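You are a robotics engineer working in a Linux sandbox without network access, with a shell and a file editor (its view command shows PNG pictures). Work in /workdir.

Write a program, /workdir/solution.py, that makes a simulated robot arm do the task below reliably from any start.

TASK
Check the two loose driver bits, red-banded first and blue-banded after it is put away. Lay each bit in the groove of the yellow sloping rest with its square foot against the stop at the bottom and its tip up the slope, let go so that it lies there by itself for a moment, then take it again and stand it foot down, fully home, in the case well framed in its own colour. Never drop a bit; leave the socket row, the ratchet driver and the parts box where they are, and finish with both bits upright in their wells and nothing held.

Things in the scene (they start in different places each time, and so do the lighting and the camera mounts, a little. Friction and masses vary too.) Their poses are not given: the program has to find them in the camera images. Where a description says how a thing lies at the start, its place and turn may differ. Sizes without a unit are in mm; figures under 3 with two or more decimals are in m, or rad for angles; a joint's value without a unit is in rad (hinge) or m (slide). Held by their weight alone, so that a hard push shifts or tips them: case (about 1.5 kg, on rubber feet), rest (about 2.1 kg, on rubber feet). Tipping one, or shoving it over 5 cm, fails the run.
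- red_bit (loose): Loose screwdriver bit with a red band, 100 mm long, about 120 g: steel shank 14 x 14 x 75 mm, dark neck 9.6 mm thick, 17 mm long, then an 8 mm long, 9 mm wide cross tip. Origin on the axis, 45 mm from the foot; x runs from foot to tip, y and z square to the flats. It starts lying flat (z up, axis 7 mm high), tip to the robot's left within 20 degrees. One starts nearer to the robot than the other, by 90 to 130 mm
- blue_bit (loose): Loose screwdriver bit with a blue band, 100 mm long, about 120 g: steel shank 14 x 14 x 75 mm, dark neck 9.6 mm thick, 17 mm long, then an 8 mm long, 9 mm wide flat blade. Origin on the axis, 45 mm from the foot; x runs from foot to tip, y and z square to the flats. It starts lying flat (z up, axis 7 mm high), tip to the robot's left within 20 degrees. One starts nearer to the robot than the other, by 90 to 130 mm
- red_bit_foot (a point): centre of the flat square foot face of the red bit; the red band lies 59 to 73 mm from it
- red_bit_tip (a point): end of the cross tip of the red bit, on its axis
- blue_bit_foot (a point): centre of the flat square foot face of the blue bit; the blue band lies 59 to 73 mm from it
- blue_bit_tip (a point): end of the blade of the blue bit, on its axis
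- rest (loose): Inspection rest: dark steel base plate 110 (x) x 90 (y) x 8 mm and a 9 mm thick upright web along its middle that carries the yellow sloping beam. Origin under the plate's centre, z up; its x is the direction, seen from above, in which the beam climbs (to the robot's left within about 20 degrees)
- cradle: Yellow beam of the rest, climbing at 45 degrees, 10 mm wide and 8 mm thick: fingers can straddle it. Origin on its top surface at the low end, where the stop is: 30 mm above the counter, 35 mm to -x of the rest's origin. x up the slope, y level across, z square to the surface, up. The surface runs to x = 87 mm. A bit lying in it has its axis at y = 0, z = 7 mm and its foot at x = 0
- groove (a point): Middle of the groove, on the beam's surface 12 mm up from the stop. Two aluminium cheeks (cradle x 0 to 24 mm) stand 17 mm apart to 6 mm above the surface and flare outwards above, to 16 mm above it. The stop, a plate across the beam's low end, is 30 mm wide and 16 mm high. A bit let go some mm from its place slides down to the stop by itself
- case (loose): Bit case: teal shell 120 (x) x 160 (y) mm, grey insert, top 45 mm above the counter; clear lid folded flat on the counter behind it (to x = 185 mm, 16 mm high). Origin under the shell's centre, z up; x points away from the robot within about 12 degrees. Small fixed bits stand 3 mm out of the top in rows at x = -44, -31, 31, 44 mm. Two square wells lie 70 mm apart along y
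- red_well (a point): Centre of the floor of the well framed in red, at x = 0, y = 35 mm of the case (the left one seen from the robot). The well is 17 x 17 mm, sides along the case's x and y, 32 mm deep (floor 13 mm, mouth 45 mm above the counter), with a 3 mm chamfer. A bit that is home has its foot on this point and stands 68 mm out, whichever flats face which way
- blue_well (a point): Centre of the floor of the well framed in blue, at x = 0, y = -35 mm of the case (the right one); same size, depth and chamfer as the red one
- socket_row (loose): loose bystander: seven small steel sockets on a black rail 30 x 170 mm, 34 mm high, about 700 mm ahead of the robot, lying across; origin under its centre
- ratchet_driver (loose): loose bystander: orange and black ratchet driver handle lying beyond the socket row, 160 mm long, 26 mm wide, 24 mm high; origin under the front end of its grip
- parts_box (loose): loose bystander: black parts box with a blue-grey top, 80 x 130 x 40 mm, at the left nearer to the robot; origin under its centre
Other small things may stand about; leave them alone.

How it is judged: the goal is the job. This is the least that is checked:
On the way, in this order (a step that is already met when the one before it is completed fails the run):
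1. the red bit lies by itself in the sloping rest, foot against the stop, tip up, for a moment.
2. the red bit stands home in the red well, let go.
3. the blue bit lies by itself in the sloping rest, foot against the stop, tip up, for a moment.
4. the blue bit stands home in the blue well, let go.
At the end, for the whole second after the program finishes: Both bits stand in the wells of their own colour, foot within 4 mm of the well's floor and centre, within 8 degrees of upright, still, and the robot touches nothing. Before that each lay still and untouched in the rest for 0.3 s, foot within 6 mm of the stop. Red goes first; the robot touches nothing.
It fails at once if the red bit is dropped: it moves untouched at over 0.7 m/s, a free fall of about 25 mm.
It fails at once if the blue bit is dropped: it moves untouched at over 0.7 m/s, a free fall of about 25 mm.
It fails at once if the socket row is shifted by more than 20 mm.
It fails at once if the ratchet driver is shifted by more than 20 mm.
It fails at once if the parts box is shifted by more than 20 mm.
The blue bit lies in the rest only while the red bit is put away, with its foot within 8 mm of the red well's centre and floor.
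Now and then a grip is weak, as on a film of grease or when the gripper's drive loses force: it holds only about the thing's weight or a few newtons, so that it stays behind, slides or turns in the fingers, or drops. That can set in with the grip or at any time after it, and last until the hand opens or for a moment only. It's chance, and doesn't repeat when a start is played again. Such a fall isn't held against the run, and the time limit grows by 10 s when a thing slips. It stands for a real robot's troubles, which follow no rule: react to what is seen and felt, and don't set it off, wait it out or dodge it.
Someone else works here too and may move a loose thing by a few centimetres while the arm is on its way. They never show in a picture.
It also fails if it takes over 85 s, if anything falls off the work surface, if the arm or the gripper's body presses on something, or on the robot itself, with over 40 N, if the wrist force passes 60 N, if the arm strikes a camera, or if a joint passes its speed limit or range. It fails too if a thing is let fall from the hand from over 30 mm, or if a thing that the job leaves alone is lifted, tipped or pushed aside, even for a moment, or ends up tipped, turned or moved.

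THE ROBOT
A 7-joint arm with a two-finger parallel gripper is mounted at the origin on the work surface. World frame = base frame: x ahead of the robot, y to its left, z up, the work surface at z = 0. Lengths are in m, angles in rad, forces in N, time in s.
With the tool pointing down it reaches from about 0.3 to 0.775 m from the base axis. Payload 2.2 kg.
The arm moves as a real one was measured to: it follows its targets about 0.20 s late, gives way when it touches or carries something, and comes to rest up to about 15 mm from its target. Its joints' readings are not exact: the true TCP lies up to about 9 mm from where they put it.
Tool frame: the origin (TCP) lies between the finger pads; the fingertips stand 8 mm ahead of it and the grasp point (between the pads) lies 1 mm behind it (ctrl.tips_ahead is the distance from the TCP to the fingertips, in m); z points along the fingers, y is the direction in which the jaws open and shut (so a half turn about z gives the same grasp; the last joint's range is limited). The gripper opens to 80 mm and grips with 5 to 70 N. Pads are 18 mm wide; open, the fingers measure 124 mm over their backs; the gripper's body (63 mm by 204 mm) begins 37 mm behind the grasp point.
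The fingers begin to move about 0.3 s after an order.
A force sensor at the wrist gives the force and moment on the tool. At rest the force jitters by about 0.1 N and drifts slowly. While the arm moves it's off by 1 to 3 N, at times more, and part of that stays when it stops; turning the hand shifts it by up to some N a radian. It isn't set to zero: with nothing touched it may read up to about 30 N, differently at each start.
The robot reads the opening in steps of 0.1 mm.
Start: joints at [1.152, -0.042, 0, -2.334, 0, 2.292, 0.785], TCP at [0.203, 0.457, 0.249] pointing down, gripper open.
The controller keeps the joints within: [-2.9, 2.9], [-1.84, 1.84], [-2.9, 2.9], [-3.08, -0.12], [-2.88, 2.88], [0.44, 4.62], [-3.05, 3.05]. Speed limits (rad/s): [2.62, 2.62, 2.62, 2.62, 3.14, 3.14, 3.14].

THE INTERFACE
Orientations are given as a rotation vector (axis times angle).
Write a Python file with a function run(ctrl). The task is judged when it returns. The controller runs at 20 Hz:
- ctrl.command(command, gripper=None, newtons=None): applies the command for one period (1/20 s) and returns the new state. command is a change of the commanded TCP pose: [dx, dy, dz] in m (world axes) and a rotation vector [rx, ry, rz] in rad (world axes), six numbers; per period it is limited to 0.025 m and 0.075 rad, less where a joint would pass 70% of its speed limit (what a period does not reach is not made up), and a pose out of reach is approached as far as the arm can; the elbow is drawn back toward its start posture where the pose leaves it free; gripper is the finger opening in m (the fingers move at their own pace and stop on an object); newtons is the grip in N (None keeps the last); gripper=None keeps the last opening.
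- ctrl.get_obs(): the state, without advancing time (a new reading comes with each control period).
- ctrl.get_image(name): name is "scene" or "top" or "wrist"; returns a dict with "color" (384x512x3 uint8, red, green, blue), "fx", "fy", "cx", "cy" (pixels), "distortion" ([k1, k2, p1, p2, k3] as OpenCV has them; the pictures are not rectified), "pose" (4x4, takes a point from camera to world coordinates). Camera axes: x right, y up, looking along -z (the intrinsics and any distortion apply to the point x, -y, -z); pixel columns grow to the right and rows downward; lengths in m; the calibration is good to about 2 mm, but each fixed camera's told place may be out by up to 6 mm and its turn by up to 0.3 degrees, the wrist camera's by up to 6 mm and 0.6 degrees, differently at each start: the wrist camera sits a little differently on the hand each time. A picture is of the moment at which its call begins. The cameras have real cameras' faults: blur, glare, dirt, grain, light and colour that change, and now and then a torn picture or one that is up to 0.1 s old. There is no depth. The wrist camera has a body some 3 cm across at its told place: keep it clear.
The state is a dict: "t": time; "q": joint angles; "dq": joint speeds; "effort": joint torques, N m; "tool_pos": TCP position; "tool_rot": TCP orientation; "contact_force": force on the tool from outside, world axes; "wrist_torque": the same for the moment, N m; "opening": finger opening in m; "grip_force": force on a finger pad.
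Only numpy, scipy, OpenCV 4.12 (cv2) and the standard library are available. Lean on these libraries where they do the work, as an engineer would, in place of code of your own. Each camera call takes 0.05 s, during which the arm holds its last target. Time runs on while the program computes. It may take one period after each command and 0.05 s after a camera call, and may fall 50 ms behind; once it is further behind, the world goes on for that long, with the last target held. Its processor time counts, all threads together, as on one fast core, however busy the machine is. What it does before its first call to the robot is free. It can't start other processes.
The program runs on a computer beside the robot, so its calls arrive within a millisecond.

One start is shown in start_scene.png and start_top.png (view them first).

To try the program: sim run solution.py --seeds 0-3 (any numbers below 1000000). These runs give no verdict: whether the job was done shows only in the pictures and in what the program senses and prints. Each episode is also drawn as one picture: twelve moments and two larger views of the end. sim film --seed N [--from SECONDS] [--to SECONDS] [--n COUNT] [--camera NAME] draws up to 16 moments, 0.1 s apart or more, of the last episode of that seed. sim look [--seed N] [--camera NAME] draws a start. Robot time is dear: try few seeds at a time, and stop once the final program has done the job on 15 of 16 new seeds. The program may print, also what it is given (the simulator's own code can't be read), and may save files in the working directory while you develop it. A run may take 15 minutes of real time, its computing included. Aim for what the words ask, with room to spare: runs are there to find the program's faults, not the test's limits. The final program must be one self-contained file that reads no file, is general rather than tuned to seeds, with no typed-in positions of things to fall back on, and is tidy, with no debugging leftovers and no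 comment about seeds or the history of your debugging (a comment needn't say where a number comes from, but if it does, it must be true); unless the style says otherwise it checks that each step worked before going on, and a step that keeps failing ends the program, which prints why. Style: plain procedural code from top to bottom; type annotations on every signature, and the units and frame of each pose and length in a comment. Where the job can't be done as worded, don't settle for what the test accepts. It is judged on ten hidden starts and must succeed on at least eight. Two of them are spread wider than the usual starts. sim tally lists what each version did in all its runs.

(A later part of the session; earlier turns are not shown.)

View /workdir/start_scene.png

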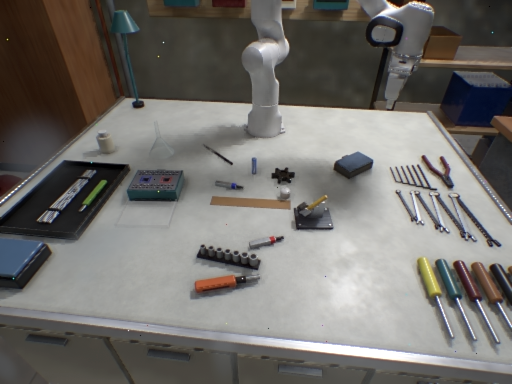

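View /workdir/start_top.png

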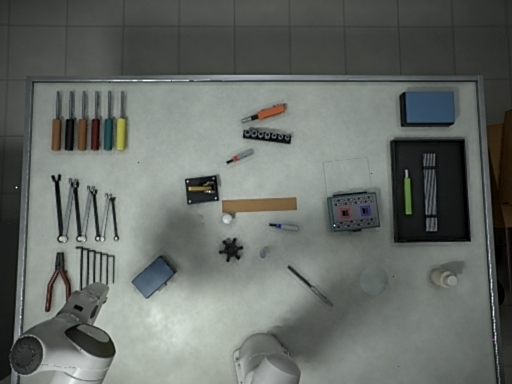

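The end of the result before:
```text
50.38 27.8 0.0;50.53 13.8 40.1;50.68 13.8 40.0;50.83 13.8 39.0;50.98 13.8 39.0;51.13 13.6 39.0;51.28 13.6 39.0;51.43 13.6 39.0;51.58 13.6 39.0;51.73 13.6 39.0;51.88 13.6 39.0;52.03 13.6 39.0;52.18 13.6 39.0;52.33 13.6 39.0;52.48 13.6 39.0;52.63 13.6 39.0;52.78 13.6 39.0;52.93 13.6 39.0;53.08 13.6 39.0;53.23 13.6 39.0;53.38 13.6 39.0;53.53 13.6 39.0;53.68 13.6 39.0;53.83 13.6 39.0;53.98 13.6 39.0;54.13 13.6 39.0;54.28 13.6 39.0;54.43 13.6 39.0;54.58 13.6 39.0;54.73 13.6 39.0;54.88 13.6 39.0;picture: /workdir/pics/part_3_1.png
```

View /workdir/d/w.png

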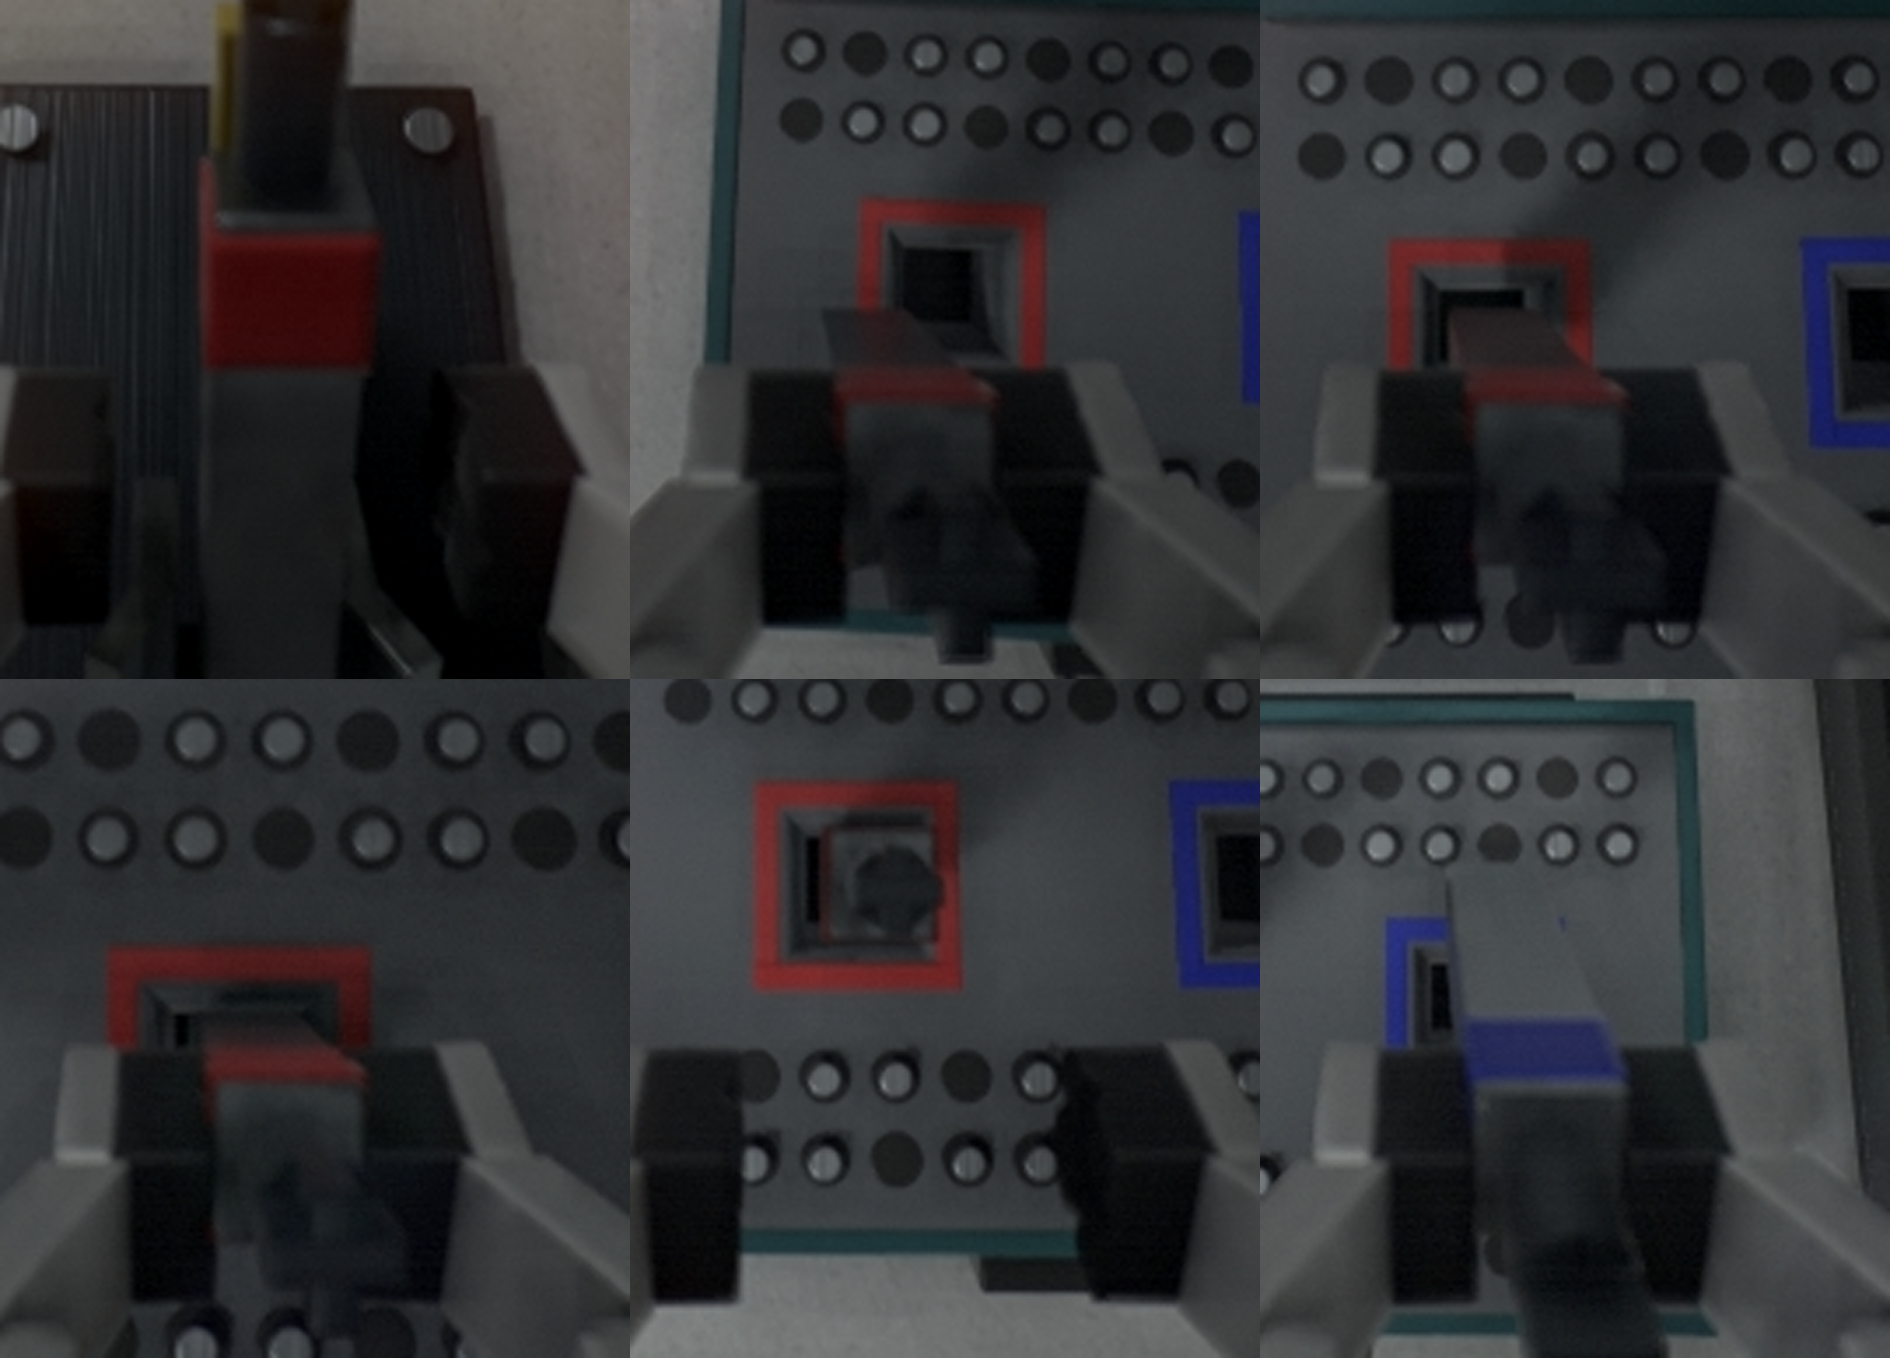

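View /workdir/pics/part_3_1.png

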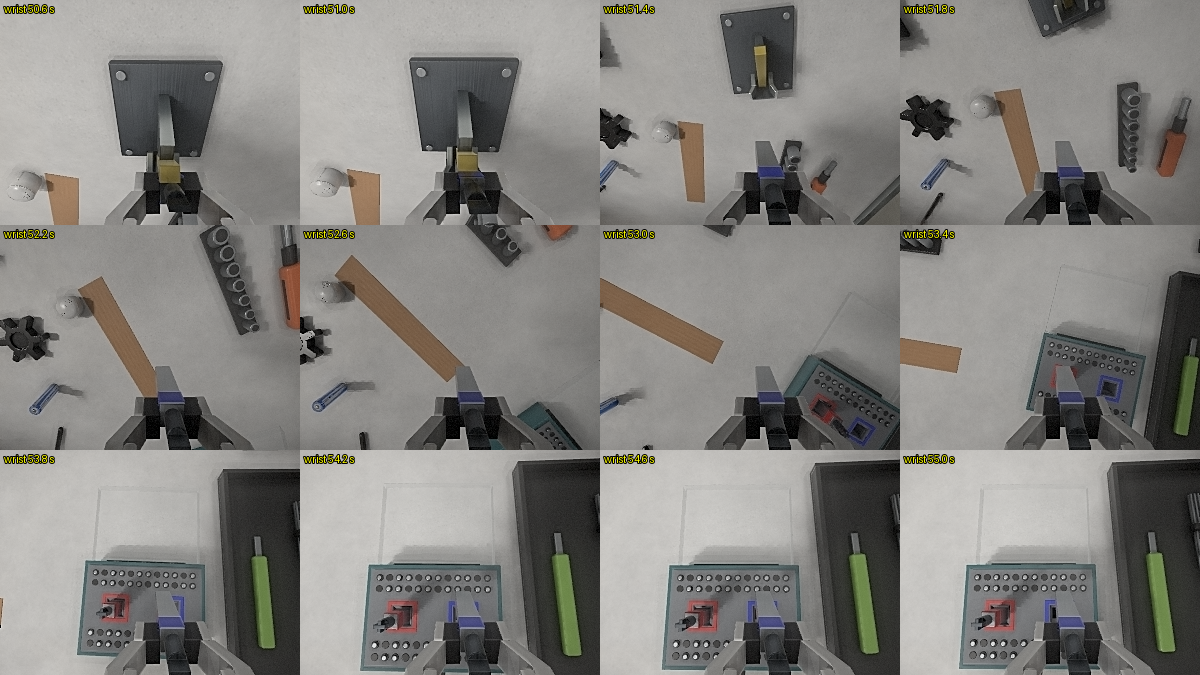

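```bash
cd /workdir; python3 tr.py 18846539 50.3 51.5;python3 tr.py 18846539 19.7 20.8; sim film --seed 1 --from 50.6 --to 51.4 --n 9 --camera wrist
```

View /workdir/pics/part_4_1.png

```text
50.33 [607.6 272.7  86.8] [-0.  -0.7 -0.4 -0.   0.2  0. ] trim [-0.5  1.5  6. ] F [ 1.7 -8.5 -3.7] 31.9 0.0
50.38 [607.6 272.7  86.8] [-0.  -0.7 -0.4 -0.   0.2  0. ] trim [-0.5  1.5  6. ] F [ 1.7 -8.6 -3.7] 27.8 0.0
50.43 [607.6 272.7  86.8] [-0.  -0.7 -0.4 -0.   0.2  0. ] trim [-0.5  1.6  6. ] F [ 1.9 -8.3 -3.6] 23.2 0.0
50.48 [607.6 272.7  86.8] [-0.  -0.7 -0.4 -0.   0.2  0. ] trim [-0.5  1.6  6. ] F [ 1.7 -8.5 -3.5] 18.2 0.0
50.53 [607.6 272.7  86.8] [-0.  -0.7 -0.4 -0.   0.2  0. ] trim [-0.5  1.6  6.1] F [ 1.8 -8.  -2.4] 13.8 40.1
50.58 [607.6 272.7  86.8] [-0.  -0.7 -0.4 -0.   0.2  0. ] trim [-0.5  1.7  6.1] F [ 1.1 -8.7 -3.3] 13.8 40.0
50.63 [607.6 272.7  86.8] [-0.  -0.7 -0.4 -0.   0.2  0. ] trim [-0.5  1.7  6.1] F [ 1.2 -8.9 -3.1] 13.8 40.0
50.68 [607.6 272.7  86.8] [-0.  -0.7 -1.4 -0.   0.2  0. ] trim [-0.5  1.7  6.1] F [ 1.  -8.7 -3.2] 13.8 40.0
50.73 [607.6 272.7  86.8] [-0.  -0.7 -3.6 -0.   0.2  0. ] trim [-0.5  1.8  6.1] F [ 1.8 -8.9 -3.6] 13.8 39.3
50.78 [607.6 272.8  86.9] [ 0.  -0.7 -6.7 -0.   0.2  0. ] trim [-0.5  1.8  6.2] F [ 1.5 -8.9 -4.4] 13.8 39.0
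50.83 [607.7 272.8  87.2] [  0.1  -0.6 -10.8  -0.    0.1   0. ] trim [-0.5  1.8  6.2] F [ 0.9 -9.  -4.8] 13.8 39.0
50.88 [607.8 272.9  87.8] [  0.3   0.3 -17.1  -0.1   0.1   0.2] trim [-0.5  1.9  6.3] F [ 0.9 -8.7 -5.1] 13.8 39.0
50.93 [607.9 272.8  89.1] [  0.6   2.  -25.5  -0.2   0.1   0.4] trim [-0.5  1.9  6.5] F [ 1.9 -8.2 -5.4] 13.8 39.0
50.98 [608.1 272.9  91.8] [  1.2   4.6 -35.2  -0.3  -0.    0.8] trim [-0.5  1.9  6.6] F [ 1.1 -8.1 -5.6] 13.8 39.0
51.03 [608.4 272.8  96.3] [  2.    8.  -44.7  -0.6  -0.1   1.3] trim [-0.5  1.9  6.8] F [ 0.2 -8.5 -6.6] 13.8 39.0
51.08 [608.8 272.3 103.2] [  3.   11.9 -53.2  -0.9  -0.2   1.8] trim [-0.5  1.9  6.9] F [ 2.1 -7.4 -7.5] 13.8 39.0
51.13 [609.5 271.1 112.7] [  4.5  17.1 -58.   -1.4  -0.3   2.5] trim [-0.5  1.8  7. ] F [ 1.2 -6.6 -7.1] 13.6 39.0
51.18 [610.4 269.  124.8] [  6.5  23.5 -59.1  -1.9  -0.4   3.4] trim [-0.5  1.8  7.1] F [ 1.7 -6.4 -7.9] 13.6 39.0
51.23 [611.3 265.8 139.2] [  8.7  29.8 -55.3  -2.3  -0.5   4.2] trim [-0.6  1.8  7.2] F [ 2.3 -6.2 -8.7] 13.6 39.0
51.28 [612.  261.2 155. ] [ 10.9  35.8 -47.4  -2.7  -0.6   5. ] trim [-0.6  1.7  7.2] F [ 1.9 -3.7 -6.4] 13.6 39.0
51.33 [612.4 254.6 171. ] [ 12.9  41.  -36.5  -3.   -0.7   5.7] trim [-0.6  1.7  7.3] F [ 2.8 -6.3 -4.2] 13.6 39.0
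51.38 [612.4 246.  186. ] [ 14.6  45.2 -24.   -3.3  -0.7   6.4] trim [-0.7  1.7  7.3] F [ 3.7 -6.6 -3.9] 13.6 39.0
51.43 [611.9 235.5 198.7] [ 16.   48.7 -11.3  -3.5  -0.8   7. ] trim [-0.7  1.6  7.2] F [ 2.4 -7.1 -2.5] 13.6 39.0
51.48 [611.1 223.5 208.2] [17.1 50.6 -1.8 -3.5 -0.9  7.6] trim [-0.8  1.6  7.2] F [ 2.8 -7.6 -1.2] 13.6 39.0
19.73 [607.5 272.7  87.2] [ 0.1 -0.8 -0.2 -0.   0.1  0. ] trim [0.7 0.7 3.6] F [ 1.8 -8.8 -4.1] 18.2 0.0
19.78 [607.5 272.7  87.2] [ 0.1 -0.8 -0.2 -0.   0.1  0. ] trim [0.6 0.8 3.6] F [ 2.5 -8.5 -3. ] 13.8 40.1
19.83 [607.5 272.7  87.2] [ 0.1 -0.8 -0.2 -0.   0.1  0. ] trim [0.6 0.8 3.6] F [ 1.8 -8.8 -4.1] 13.8 40.0
19.88 [607.5 272.7  87.2] [ 0.1 -0.7 -0.2 -0.   0.1  0. ] trim [0.6 0.8 3.6] F [ 1.8 -8.8 -3.9] 13.8 40.0
19.93 [607.5 272.7  87.2] [ 0.1 -0.7 -1.3 -0.   0.1  0. ] trim [0.6 0.9 3.6] F [ 1.6 -8.8 -3.7] 13.8 40.0
19.98 [607.5 272.7  87.2] [ 0.1 -0.7 -3.4 -0.   0.1  0. ] trim [0.6 0.9 3.6] F [ 1.6 -8.6 -3.8] 13.8 40.0
20.03 [607.6 272.7  87.2] [ 0.2 -0.7 -6.5 -0.   0.1  0. ] trim [0.6 0.9 3.6] F [ 1.6 -8.8 -5.1] 13.8 40.0
20.08 [607.6 272.7  87.4] [  0.2  -0.7 -10.7  -0.    0.1   0. ] trim [0.6 1.  3.7] F [ 1.3 -8.8 -6.1] 13.8 40.0
20.13 [607.7 272.8  87.9] [  0.5   0.8 -16.5  -0.1   0.1   0.3] trim [0.6 1.  3.8] F [ 0.7 -8.7 -6.4] 13.8 40.0
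20.18 [607.8 272.8  88.9] [  1.    3.5 -23.7  -0.3   0.    0.8] trim [0.6 1.  3.9] F [ 1.2 -8.5 -6.5] 13.8 40.0
20.23 [607.9 272.8  91.2] [  1.9   7.6 -31.7  -0.6  -0.1   1.5] trim [0.6 1.  4.1] F [ 2.  -7.4 -6.9] 13.8 40.0
20.28 [608.2 272.5  95.2] [  3.1  13.3 -36.9  -1.1  -0.2   2.4] trim [0.6 1.  4.2] F [ 1.1 -7.4 -7.4] 13.8 40.0
20.33 [608.6 271.5 101.3] [  4.8  20.1 -39.1  -1.7  -0.3   3.6] trim [0.5 1.  4.4] F [ 1.8 -8.1 -7.2] 13.8 40.0
20.38 [609.  269.5 109.2] [  6.8  27.8 -38.4  -2.3  -0.4   4.8] trim [0.5 1.  4.5] F [ 2.8 -8.2 -6.2] 13.8 40.0
20.43 [609.5 265.9 118.6] [  9.1  35.7 -35.1  -2.8  -0.5   6.1] trim [0.5 0.9 4.6] F [ 3.  -5.4 -7.9] 13.8 40.0
20.48 [609.9 260.2 128.6] [ 11.5  42.  -29.2  -3.2  -0.6   7. ] trim [0.5 0.8 4.7] F [ 2.3 -6.7 -7.3] 13.8 40.0
20.53 [610.2 252.2 138.5] [ 13.9  46.4 -21.4  -3.5  -0.7   7.6] trim [0.4 0.8 4.7] F [ 2.3 -5.9 -4. ] 13.8 40.0
20.58 [610.4 242.2 147.3] [ 16.1  49.3 -12.7  -3.7  -0.8   8.1] trim [0.4 0.7 4.7] F [ 1.5 -9.  -4.7] 13.8 40.0
20.63 [609.5 229.8 154.4] [17.3 49.8 -5.6 -3.9 -0.7  8.4] trim [0.4 0.7 4.7] F [ 1.5 -8.6 -4.5] 13.8 40.0
20.68 [607.8 215.8 159.3] [17.8 48.8 -0.7 -4.  -0.4  8.6] trim [0.3 0.7 4.7] F [ 1.1 -8.6 -3. ] 13.8 40.0
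20.73 [605.8 201.1 162. ] [17.9 47.   2.  -4.  -0.1  8.7] trim [0.3 0.7 4.6] F [ 2.5 -8.8 -4.2] 13.8 40.0
20.78 [603.5 186.2 162.6] [17.7 45.   2.6 -4.   0.2  8.8] trim [0.2 0.7 4.6] F [ 2.1 -9.7 -3.8] 13.8 40.0
picture: /workdir/pics/part_4_1.png
```

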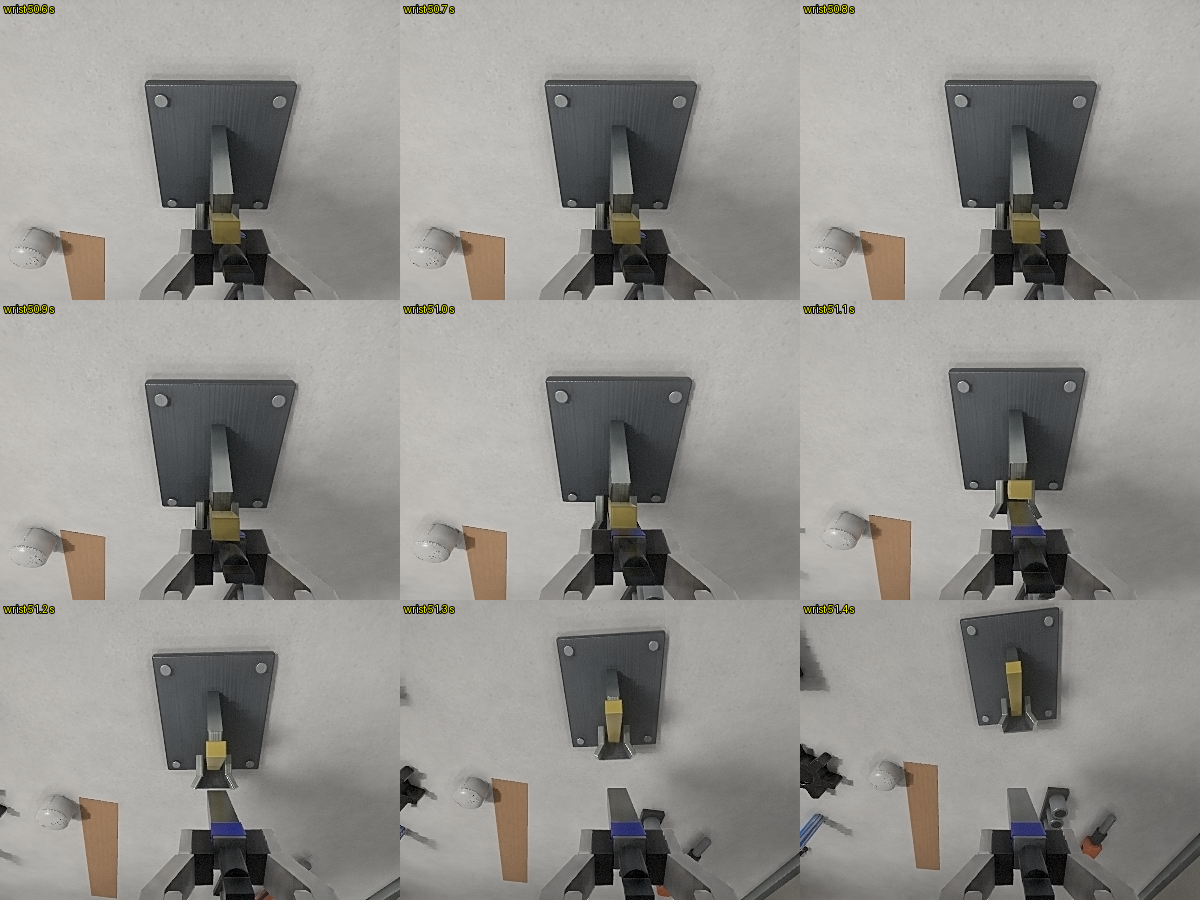

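```bash
cd /workdir; python3 - <<'E'
s=open('part2.py').read()
a=s.index("# ---------------------------------------------------------------- looking")
s=s[:a]
s=s.replace("    trim: Array = field(default_factory=lambda: np.zeros(6))  # m, rad, world axes\n    mount: Array = field(default_factory=lambda: np.eye(4))  # true wrist camera in the told one's frame\n",
"    trim: Array = field(default_factory=lambda: np.zeros(6))  # m, rad, world axes\n    camera: Array = field(default_factory=lambda: np.eye(4))  # pose of the wrist camera, tool frame\n")
s=s.replace("FAST, BRISK, SLOW = 0.42, 0.15, 0.05  # m/s\nTURN_RATE = 1.15","FAST, BRISK, SLOW, CREEP = 0.42, 0.16, 0.07, 0.025  # m/s\nTURN_RATE = 1.15")
s=s.replace("durations = np.hypot(np.linalg.norm(spans[:, :3], axis=1) / [speed for _, speed in legs],\n                         np.linalg","durations = np.maximum(np.linalg.norm(spans[:, :3], axis=1) / [speed for _, speed in legs],\n                           np.linalg")
s=s.replace("< 0.6 * MM and np.linalg.norm(drift[3:]) < 0.15 * DEG","< 1 * MM and np.linalg.norm(drift[3:]) < 0.25 * DEG")
a=s.index("def travel(");b=s.index("def feel(")
s=s[:a]+'''def travel(robot: Robot, goal: Array, height: float) -> bool:
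    """Rise, cross with the TCP at `height` (m, world) or more and come down to the stance `goal`."""
    clear = raised(robot.stance, np.clip(height - robot.stance[2], 0, 35 * MM) * UP)
    ramp = 0.03 / max(np.linalg.norm(goal[:2] - clear[:2]), 0.1)
    legs = [(clear, BRISK)]
    for share in (ramp, 1 - ramp):
        via = clear + share * (goal - clear)
        via[2] = max(height, via[2])
        legs.append((via, FAST))
    return move(robot, legs + [(goal, 0.6 * FAST)])


'''+s[b:]
s+='''# ---------------------------------------------------------------- looking

SURE, LIKELY = 0.85, 0.55  # supports of a fit that needs no second opinion, and of a usable one
# Leeways of a fit: m along, then rad about, x, y and z of the pivot.
STANDING = np.array([20 * MM, 20 * MM, 10 * MM, 1 * DEG, 1 * DEG, 10 * DEG])
FALLEN = np.array([20 * MM, 20 * MM, 10 * MM, 1 * DEG, 8 * DEG, 10 * DEG])
GRIPPED = np.array([1 * MM, 0.5 * MM, 0.6 * MM, 0.3 * DEG, 0.7 * DEG, 0.5 * DEG])
SLIPPED = np.array([2 * MM, 0.5 * MM, 1.5 * MM, 0.3 * DEG, 3 * DEG, 0.5 * DEG])
SETTLED = np.array([3 * MM, 2 * MM, 2 * MM, 1 * DEG, 1.5 * DEG, 2 * DEG])


def wrist_picture(robot: Robot) -> Picture:
    """A wrist picture with the camera's calibrated pose; `robot.state` is of the same moment."""
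    robot.state = robot.ctrl.get_obs()
    return develop(robot.ctrl.get_image("wrist"))._replace(pose=tool_pose(robot) @ robot.camera)


def calibrate_wrist(robot: Robot) -> bool:
    """Find the wrist camera's pose on the hand from the open fingers; False if they are not clear."""
    for _ in range(2):
        robot.state = robot.ctrl.get_obs()
        picture = develop(robot.ctrl.get_image("wrist"))
        seen, quality = fit_pads(picture, tool_pose(robot), robot.state["opening"])
        if quality >= SURE:
            robot.camera = np.linalg.inv(seen) @ picture.pose
            return True
    return False


def hidden(model: list[Box], margin: float) -> list[Box]:
    """A model's boxes, grown by `margin` (m), as things that only hide what is behind them."""
    return [part._replace(half=part.half + margin, paint=UNKNOWN) for part in model]


def fingers(robot: Robot) -> list[Box]:
    """The room (world) that the fingers take."""
    return placed(hand_model(robot.state["opening"]), tool_pose(robot))


def sight(robot: Robot, model: list[Box], cues: list[Cue], guess: Array, pivot: Sequence[float],
          others: list[Box], leeway: Array = STANDING) -> Array | None:
    """Pose (world) of a thing that stands some cm from `guess` (world), by the wrist camera.

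    The pose is made best at `pivot` (m, the thing's frame); `others` (world) hide parts of it.
    """
    guess = make_pose(guess[:3, 3], heading_of(guess))
    headings = heading_of(guess) + np.arange(-60, 61, 10) * DEG
    best, quality = None, LIKELY
    for _ in range(3):
        picture = wrist_picture(robot)
        cover = others + fingers(robot)
        found, _ = search(picture, cues, guess[:3, 3], (0.07, 0.07), 2 * MM, headings)
        for start, reach in ((sharpen(picture, model, found, cues[0].high.mean(axis=0), cover), 7),
                             (found, 14), (guess, 14)):
            pose, score = fit(picture, model, start, make_pose(pivot), leeway, cover, reach)
            if score > quality:
                best, quality = pose, score
            if quality >= SURE:
                return best
        if quality > (SURE + LIKELY) / 2:
            break
    return best


def slipped(grip: Array, angles: Sequence[float], slides: Sequence[float], shifts: Sequence[float]) -> Array:
    """Poses (tool frame) of a bit held at `grip` after it has turned about the jaws' axis by each
    of the angles (degrees) and moved along and across itself by each slide and shift (mm)."""
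    moves = np.repeat([np.eye(4)], len(slides) * len(shifts), axis=0)
    moves[:, :3, 3] = grid(slides, [0], shifts)
    return np.concatenate([nudge([0, 0, 0, 0, angle * DEG, 0]) @ grip @ moves for angle in angles])


def check_grip(robot: Robot, paint: int) -> bool:
    """Measure how the bit sits in the fingers; False if it is not seen there."""
    # In a steep grip the dark neck is seen against the dark pads, and shows no edges.
    steep = grip_angle(robot.grip) > 35 * DEG
    model = [part._replace(paint=UNKNOWN) if steep and part.paint == DARK else part for part in BIT[paint]]
    near, far = np.arange(-5, 6), np.arange(-30, 31, 1.5)
    for turns, slides in (([0], near), (np.arange(-90, 91, 9), far), (np.arange(-90, 91, 9), far)):
        picture = wrist_picture(robot)
        tool, cover = tool_pose(robot), fingers(robot)
        options = []
        for grip in slipped(robot.grip, turns, [0], [0]):
            edges = outline(picture, model, tool @ grip, cover)
            if np.sum(edges.paints == paint) >= FEW_POINTS / 2:
                options.append(best_of(picture, edges, tool @ slipped(grip, near[1:-1:2] * 1.1, slides, [-1.5, 0, 1.5])))
        options.sort(key=lambda option: -option[1])
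        fits = []
        for start, leeway, bonus in [(tool @ robot.grip, GRIPPED, 0.06)] + [(pose, SLIPPED, 0) for pose, _ in options[:4]]:
            pivot = make_pose(((np.linalg.inv(start) @ tool)[0, 3], 0, 0))
            pose, quality = fit(picture, model, start, pivot, leeway, cover, 6)
            fits.append((quality + bonus, pose))
        quality, pose = max(fits, key=lambda result: result[0])
        if quality >= (LIKELY if len(turns) > 1 else (SURE + LIKELY) / 2):
            robot.grip = np.linalg.inv(tool) @ pose
            return True
    return False


def bit_is_at(robot: Robot, paint: int, place: Array, within: float) -> bool:
    """Whether the wrist camera sees the bit, let go, with its band `within` (m) of where it is
    at the pose `place` (world)."""
    band = (66 * MM, 0, 0)
    for _ in range(3):
        picture = wrist_picture(robot)
        pose, _ = fit(picture, BIT[paint], place, make_pose(band), SETTLED, fingers(robot))
        edges = outline(picture, BIT[paint], pose, fingers(robot))
        band_edges = Edges(*(values[edges.paints == paint] for values in edges))
        if (support(picture, band_edges, pose) >= LIKELY
                and np.linalg.norm(apply(pose, band) - apply(place, band)) < within):
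            return True
    return False


# ---------------------------------------------------------------- the steps

# Grasps as (m from the foot, m from the TCP ahead to the axis, rad from tool x toward the wrist).
FLAT_GRASP = (45 * MM, 3.5 * MM, 0.0)
STEEP_GRASP = (66 * MM, 2 * MM, 60 * DEG)
CROSSING = 0.15  # m, world: the TCP's height between places
FAR_OFF = 28 * MM  # a thing found this far from where it was expected is looked at again
REACH_CENTRE, REACH_SPAN = np.array([0.53, 0.0, 0.0]), (0.22, 0.48)  # m, world: where things are sought


@dataclass
class Scene:
    rest: Array  # pose, world
    case: Array  # pose, world
    bits: dict[int, Array]  # poses (world) of the bits as they last lay flat
    fallen: bool = False  # whether the present bit may be leaning on something


def grip_of(along: float, ahead: float, angle: float) -> Array:
    """Pose (tool frame) of a bit whose axis, `along` (m) from the foot, lies `ahead` (m) of the
    TCP, and whose tip is turned by `angle` (rad) from tool x toward the wrist."""
    return (make_pose((0, 0, ahead)) @ np.diag([1.0, -1.0, -1.0, 1.0])
            @ make_pose((0, 0, 0), 0, angle) @ make_pose((-along, 0, 0)))


def grip_angle(grip: Array) -> float:
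    """Angle (rad) from tool x toward the wrist of a bit whose pose in the tool frame is `grip`."""
    return float(np.arctan2(-grip[2, 0], grip[0, 0]))


def stance_for(bit: Array, climb: float, grip: Array, along: float = 0.0) -> Array:
    """Stance that puts a bit held at `grip` (tool frame) at the pose `bit` (world), climbing at
    `climb` (rad); the two agree exactly on the axis, `along` (m) from the foot."""
    # The last joint's range is centred on a heading 45 degrees left of the bearing from the base.
    middle = np.arctan2(bit[1, 3], bit[0, 3]) + 45 * DEG
    turn = np.clip((heading_of(bit) - middle + np.pi) % (2 * np.pi) - np.pi, -165 * DEG, 165 * DEG)
    stance = np.array([0, 0, 0, middle + turn, climb - grip_angle(grip)])
    return raised(stance, apply(bit, (along, 0, 0)) - apply(stance_pose(stance) @ grip, (along, 0, 0)))


def close_on(robot: Robot, bit: Array, along: float) -> bool:
    """Close the jaws on a bit that lies at `bit` (world), about `along` (m) from its foot."""
    set_jaws(robot, 0.0)
    seen = np.linalg.inv(tool_pose(robot)) @ bit
    x, _, z = apply(seen, (along, 0, 0))
    robot.grip = make_pose((x, 0, 0)) @ grip_of(along, z, grip_angle(seen))
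    return holds_bit(robot)


def held_bit(robot: Robot, paint: int) -> list[Box]:
    """The room (world) that the held bit takes."""
    return placed(hidden(BIT[paint], 1.5 * MM), tool_pose(robot) @ robot.grip)


def foot_offset(robot: Robot, place: Array) -> Array:
    """Where the held bit's foot is (m) in the frame of a bit at `place` (world)."""
    return (np.linalg.inv(place) @ tool_pose(robot) @ robot.grip)[:3, 3]


def survey(robot: Robot) -> Scene:
    """Find the rest, the case and the bits, roughly, with the top camera."""
    picture = develop(robot.ctrl.get_image("top"))
    around = np.arange(-50, 51, 10) * DEG
    rest, _ = search(picture, REST_CUES, REACH_CENTRE, REACH_SPAN, 4 * MM, 90 * DEG + around)
    case, _ = search(picture, CASE_CUES, REACH_CENTRE, REACH_SPAN, 4 * MM, around)
    picture = without_wells(picture, case)
    bits = {paint: search(picture, BIT_CUES[paint], REACH_CENTRE + HALF_SHANK * UP, REACH_SPAN, 4 * MM,
                          90 * DEG + 1.4 * around)[0] for paint in NAMES}
    return Scene(rest, case, bits)


def without_wells(picture: Picture, case: Array) -> Picture:
    """The picture without the colour of the wells' frames; `case` is the case's pose (world)."""
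    channels = picture.channels.copy()
    for paint, y in WELL_Y.items():
        corners = project(picture, apply(case, grid([-26, 26], [y - 26, y + 26], [45])[[0, 1, 3, 2]]))
        cv2.fillConvexPoly(channels[paint], corners.astype(np.int32), 0)
    return picture._replace(channels=channels)


def pick_up(robot: Robot, scene: Scene, paint: int) -> str | None:
    """Take a bit that lies flat. Like the other steps, returns what went wrong, if anything."""
    grip, along, hover = grip_of(*FLAT_GRASP), FLAT_GRASP[0], 65 * MM * UP
    if not travel(robot, raised(stance_for(scene.bits[paint], 0, grip, along), hover), CROSSING):
        return "the hand met something on its way to the bit"
    for _ in range(3):
        bit = sight(robot, BIT[paint], BIT_CUES[paint], scene.bits[paint], (along, 0, 0), [],
                    FALLEN if scene.fallen else STANDING)
        if bit is None:
            return "the bit is not where it was expected"
        scene.bits[paint], grasp = bit, stance_for(bit, 0, grip, along)
        if np.linalg.norm(grasp[:2] - robot.stance[:2]) < FAR_OFF and abs(grasp[3] - robot.stance[3]) < 20 * DEG:
            break
        move(robot, [(raised(grasp, hover), BRISK)])
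    if not move(robot, [(raised(grasp, 42 * MM * UP), BRISK), (raised(grasp, 20 * MM * UP), BRISK),
                        (raised(grasp, 3 * MM * UP), SLOW)], TOUCH):
        return "the hand met something above the bit"
    # Touching the counter tells the bit's height better than the camera does.
    if feel(robot, -UP, 10 * MM, 0.018, 2.5):
        axis = robot.state["tool_pos"][2] - robot.ctrl.tips_ahead + HALF_SHANK
        bit = shifted(bit, np.r_[(axis - apply(bit, (along, 0, 0))[2]) * UP, 0, 0, 0])
        robot.stance = raised(robot.stance, 2 * MM * UP)
    return None if close_on(robot, bit, along) else "the jaws did not close on the bit"


def fits_rest(grip: Array) -> bool:
    """Whether a bit held at `grip` (tool frame) can be laid in the groove without the hand
    touching the rest."""
    return 36 * MM < np.linalg.inv(grip)[0, 3] < 85 * MM and -15 * DEG < grip_angle(grip) < 70 * DEG


def lay_in_rest(robot: Robot, scene: Scene, paint: int) -> str | None:
    """Lower the held bit onto the beam, slide it down to the stop and let go."""
    def above(x: float, y: float, z: float) -> Array:
        """Stance that has the bit this far (mm, cradle axes) from its place in the groove."""
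        return stance_for(scene.rest @ SEAT @ make_pose((x * MM, y * MM, z * MM)), SLOPE, robot.grip, 25 * MM)

    lookout = (10, 28, 52)  # to one side, so that the bit does not hide the beam
    if not travel(robot, above(*lookout), CROSSING):
        return "the way to the rest was cut short"
    for _ in range(3):
        if not check_grip(robot, paint) or not fits_rest(robot.grip):
            return "the bit has slipped too far in the fingers"
        rest = sight(robot, REST, REST_CUES, scene.rest, (0, 0, 40 * MM), held_bit(robot, paint))
        if rest is None:
            return "the rest is not where it was expected"
        scene.rest, change = rest, above(*lookout) - robot.stance
        change = above(*lookout) - robot.stance
        if np.linalg.norm(change[:3]) < FAR_OFF and abs(change[3:]).max() < 12 * DEG:
            break
        move(robot, [(above(*lookout), BRISK)])
    if not move(robot, [(above(11, 0, 34), BRISK), (above(10, 0, 14), SLOW)], TOUCH, 2 * MM):
        return "the bit did not get down to the groove"
    uphill, _, normal = (scene.rest @ SEAT)[:3, :3].T
    if not feel(robot, -normal, 24 * MM, CREEP, 4.0) or foot_offset(robot, scene.rest @ SEAT)[2] > 7 * MM:
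        return "the bit did not come to lie on the beam"
    move(robot, [(raised(robot.stance, 1 * MM * normal), SLOW)])
    feel(robot, -uphill, 16 * MM, CREEP, 3.0)
    if not holds_bit(robot):
        return "the bit slipped out over the groove"
    laid = tool_pose(robot) @ robot.grip
    set_jaws(robot, JAWS_OPEN)
    return None if bit_is_at(robot, paint, laid, 8 * MM) else "the bit did not stay in the groove"


def take_from_rest(robot: Robot, scene: Scene, paint: int) -> str | None:
    """Stand back from the bit in the groove, then take it with the fingers reaching down along it."""
    grip, along = grip_of(*STEEP_GRASP), STEEP_GRASP[0]

    def behind(distance: float) -> Array:
        """Stance this far (m) back along the fingers from the grasp."""
        grasp = stance_for(scene.rest @ SEAT, SLOPE, grip, along)
        return raised(grasp, -distance * stance_pose(grasp)[:3, 2])

    clear = raised(robot.stance, 20 * MM * (scene.rest @ SEAT)[:3, 2])
    if not move(robot, [(clear, BRISK), (behind(45 * MM), FAST)]):
        return "the hand met something over the rest"
    for _ in range(3):
        rest = sight(robot, REST + placed(hidden(BIT[paint], 1 * MM), SEAT), REST_CUES, scene.rest, (0, 0, 60 * MM), [])
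        if rest is None:
            return "the rest is not where it was expected"
        scene.rest = rest
        if np.linalg.norm(behind(45 * MM)[:3] - robot.stance[:3]) < FAR_OFF / 2:
            break
        move(robot, [(behind(45 * MM), BRISK)])
    if not move(robot, [(behind(38 * MM), SLOW), (behind(0), SLOW)], TOUCH, 1.5 * MM):
        return "the hand met something at the groove"
    if not close_on(robot, rest @ SEAT, along) or robot.state["opening"] < 12 * MM:
        set_jaws(robot, JAWS_OPEN)
        return "the jaws did not close on the bit's shank"
    return None


def stand_in_well(robot: Robot, scene: Scene, paint: int) -> str | None:
    """Lower the held bit to the floor of its well, let go and draw back."""
    def above(height: float, x: float = 0.0) -> Array:
        """Stance that has the foot this high (m) over the well's mouth and at this x (m, case frame)."""
        place = scene.case @ make_pose((x, 0, WELL_DEPTH + height)) @ HOME[paint]
        return stance_for(place, 90 * DEG, robot.grip)

    def look() -> str | None:
        """Measure the grip and the case."""
        if not check_grip(robot, paint) and not holds_bit(robot):
            return "the bit slipped out over the case"
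        model = CASE + (placed(hidden(BIT[RED], 3 * MM), HOME[RED]) if paint == BLUE else [])
        case = sight(robot, model, CASE_CUES, scene.case, (0, WELL_Y[paint] * MM, 45 * MM), held_bit(robot, paint))
        if case is None:
            return "the case is not where it was expected"
        scene.case = case
        return None

    # The first look is from in front of the case, where the foot shows against the counter.
    if not travel(robot, above(35 * MM, -85 * MM), CROSSING + (0.06 if paint == BLUE else 0.01)):
        return "the way to the case was cut short"
    if trouble := look():
        return trouble
    for x in (0.0, 0.0, 4 * MM, -4 * MM):
        if not move(robot, [(above(28 * MM, x), BRISK), (above(12 * MM, x), SLOW)], TOUCH):
            return "the bit did not get over its well"
        if trouble := look():
            return trouble
        if not move(robot, [(above(9 * MM, x), CREEP), (above(5 * MM, x), CREEP)], TOUCH, 1.5 * MM):
            continue
        feel(robot, -UP, WELL_DEPTH + 12 * MM, 1.3 * CREEP, 7.0)
        if not holds_bit(robot):
            return "the bit slipped out over its well"
        if foot_offset(robot, scene.case @ HOME[paint])[0] < 8 * MM:
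            break
    else:
        return "the bit does not go into its well"
    set_jaws(robot, JAWS_OPEN)
    return None if is_home(robot, scene, paint) else "the bit does not stand home"


def is_home(robot: Robot, scene: Scene, paint: int) -> bool:
    """Draw the open hand back to where it sees the side of a bit in its well, and look for one."""
    view = stance_for(scene.case @ make_pose((-55 * MM, 0, 55 * MM)) @ HOME[paint], 90 * DEG, grip_of(*STEEP_GRASP))
    clear = raised(robot.stance, -30 * MM * stance_pose(robot.stance)[:3, 2])
    move(robot, [(clear, BRISK), (view, BRISK)])
    return bit_is_at(robot, paint, scene.case @ HOME[paint], 5 * MM)


def run(ctrl: Any) -> None:
    """Do the job, red bit first."""
    state = ctrl.get_obs()
    tool = nudge(np.r_[state["tool_pos"], state["tool_rot"]])
    robot = Robot(ctrl, state, np.r_[tool[:3, 3], np.arctan2(tool[1, 0], tool[0, 0]), 0], tool, tool)
    calibrate_wrist(robot)
    scene = survey(robot)
    for paint in NAMES:
        for action in (pick_up, lay_in_rest, take_from_rest, stand_in_well):
            if trouble := action(robot, scene, paint):
                print("failed", trouble)
                return
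'''
s=s.replace('''        scene.rest, change = rest, above(*lookout) - robot.stance
''','''        scene.rest = rest
''')
open('part2.py','w').write(s)
s=open('part1.py').read()
s=s.replace("span: float, step: float,","span: Sequence[float], step: float,")
s=s.replace('''    offsets = np.arange(-span - 0.05, span + 0.05, step)
    spots = np.stack(np.meshgrid(offsets, offsets, [anchor[2]]), axis=-1)[:, :, 0] + centre
''','''    offsets = [np.arange(-half - 0.05, half + 0.05, step) for half in span]
    spots = np.stack(np.meshgrid(*offsets, [anchor[2]]), axis=-1)[:, :, 0] + centre
''')
s=s.replace('''    colour = read(picture, picture.channels[cues[0].channel], spots)
''','''    colour = read(picture, picture.channels[cues[0].channel], spots) * in_view(picture, project(picture, spots), 0)
''')
s=s.replace("    if len(edges.points) < FEW_POINTS:\n        return 0.0","    if len(edges.points) < FEW_POINTS / 2:\n        return 0.0")
s=s.replace("    scores = np.tanh(rise / 0.2).mean(axis=1)","    scores = np.average(np.tanh(rise / 0.2), axis=1, weights=edges.trust)")
open('part1.py','w').write(s)
s=open('dbg.py').read()
s=s.replace("gap(r0.mount,np.eye(4))*np.repeat([1000,57.3],3)","r0.camera[:3,3]*1000").replace("_L['mount']=r.mount","_L['camera']=r.camera").replace("is_home lies_in_rest relocate","is_home bit_is_at recover")
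s=s.replace("_ev('<<',n,r if isinstance(r,(bool,str,np.bool_)) else '')","_ev('<<',n,True if r is None else r if isinstance(r,(bool,str,int,np.bool_)) else '')")
open('dbg.py','w').write(s)
E
sh mk.sh; cat > tg.py <<'E'
import pickle,sys,time,solution as S
from solution import *
from viz import *
np.set_printoptions(precision=1,suppress=True,linewidth=200)
L=pickle.load(open('d/r_18846539.pkl','rb'));ims=[]
class C:
    def get_obs(s):return o
    def get_image(s,n):return im
f0=S.fit
def f(*a):
    r=f0(*a);g=np.linalg.inv(tool_pose(R))@r[0];print('   ',g[:3,3]*1e3,'%.1f q %.2f'%(grip_angle(g)/DEG,r[1]));return r
S.fit=f
for n,im,o in L['shots']:
    for t,paint,g in ((10.96,RED,FLAT_GRASP),(23.9,RED,STEEP_GRASP),(27.5,RED,STEEP_GRASP),(42.5,BLUE,FLAT_GRASP),(55.0,BLUE,STEEP_GRASP)):
        if abs(o['t']-t)<.049:
            R=Robot(C(),o,None,None,None);R.camera=np.linalg.inv(tool_pose(R))@develop(im).pose@L['mount'];R.grip=grip_of(*g);t0=time.time()
            print(o['t'],check_grip(R,paint),R.grip[:3,3]*1e3,grip_angle(R.grip)/DEG,time.time()-t0)
            p=wrist_picture(R);T=tool_pose(R)@R.grip;ims.append(show(S,p,[(outline(p,BIT[paint],T,fingers(R)),T)],4)[600:,1000:1400])
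cv2.imwrite('d/m.png',tile(ims,5))
E
OMP_NUM_THREADS=1 python3 tg.py
```

View /workdir/d/m.png

```text
Traceback (most recent call last):
  File "/workdir/tg.py", line 19, in <module>
    cv2.imwrite('d/m.png',tile(ims,5))
                          ~~~~^^^^^^^
  File "/workdir/viz.py", line 13, in tile
    ims=ims+[ims[0]*0]*(-len(ims)%n);return np.vstack([np.hstack(ims[i:i+n]) for i in range(0,len(ims),n)])
             ~~~^^^
IndexError: list index out of range
```

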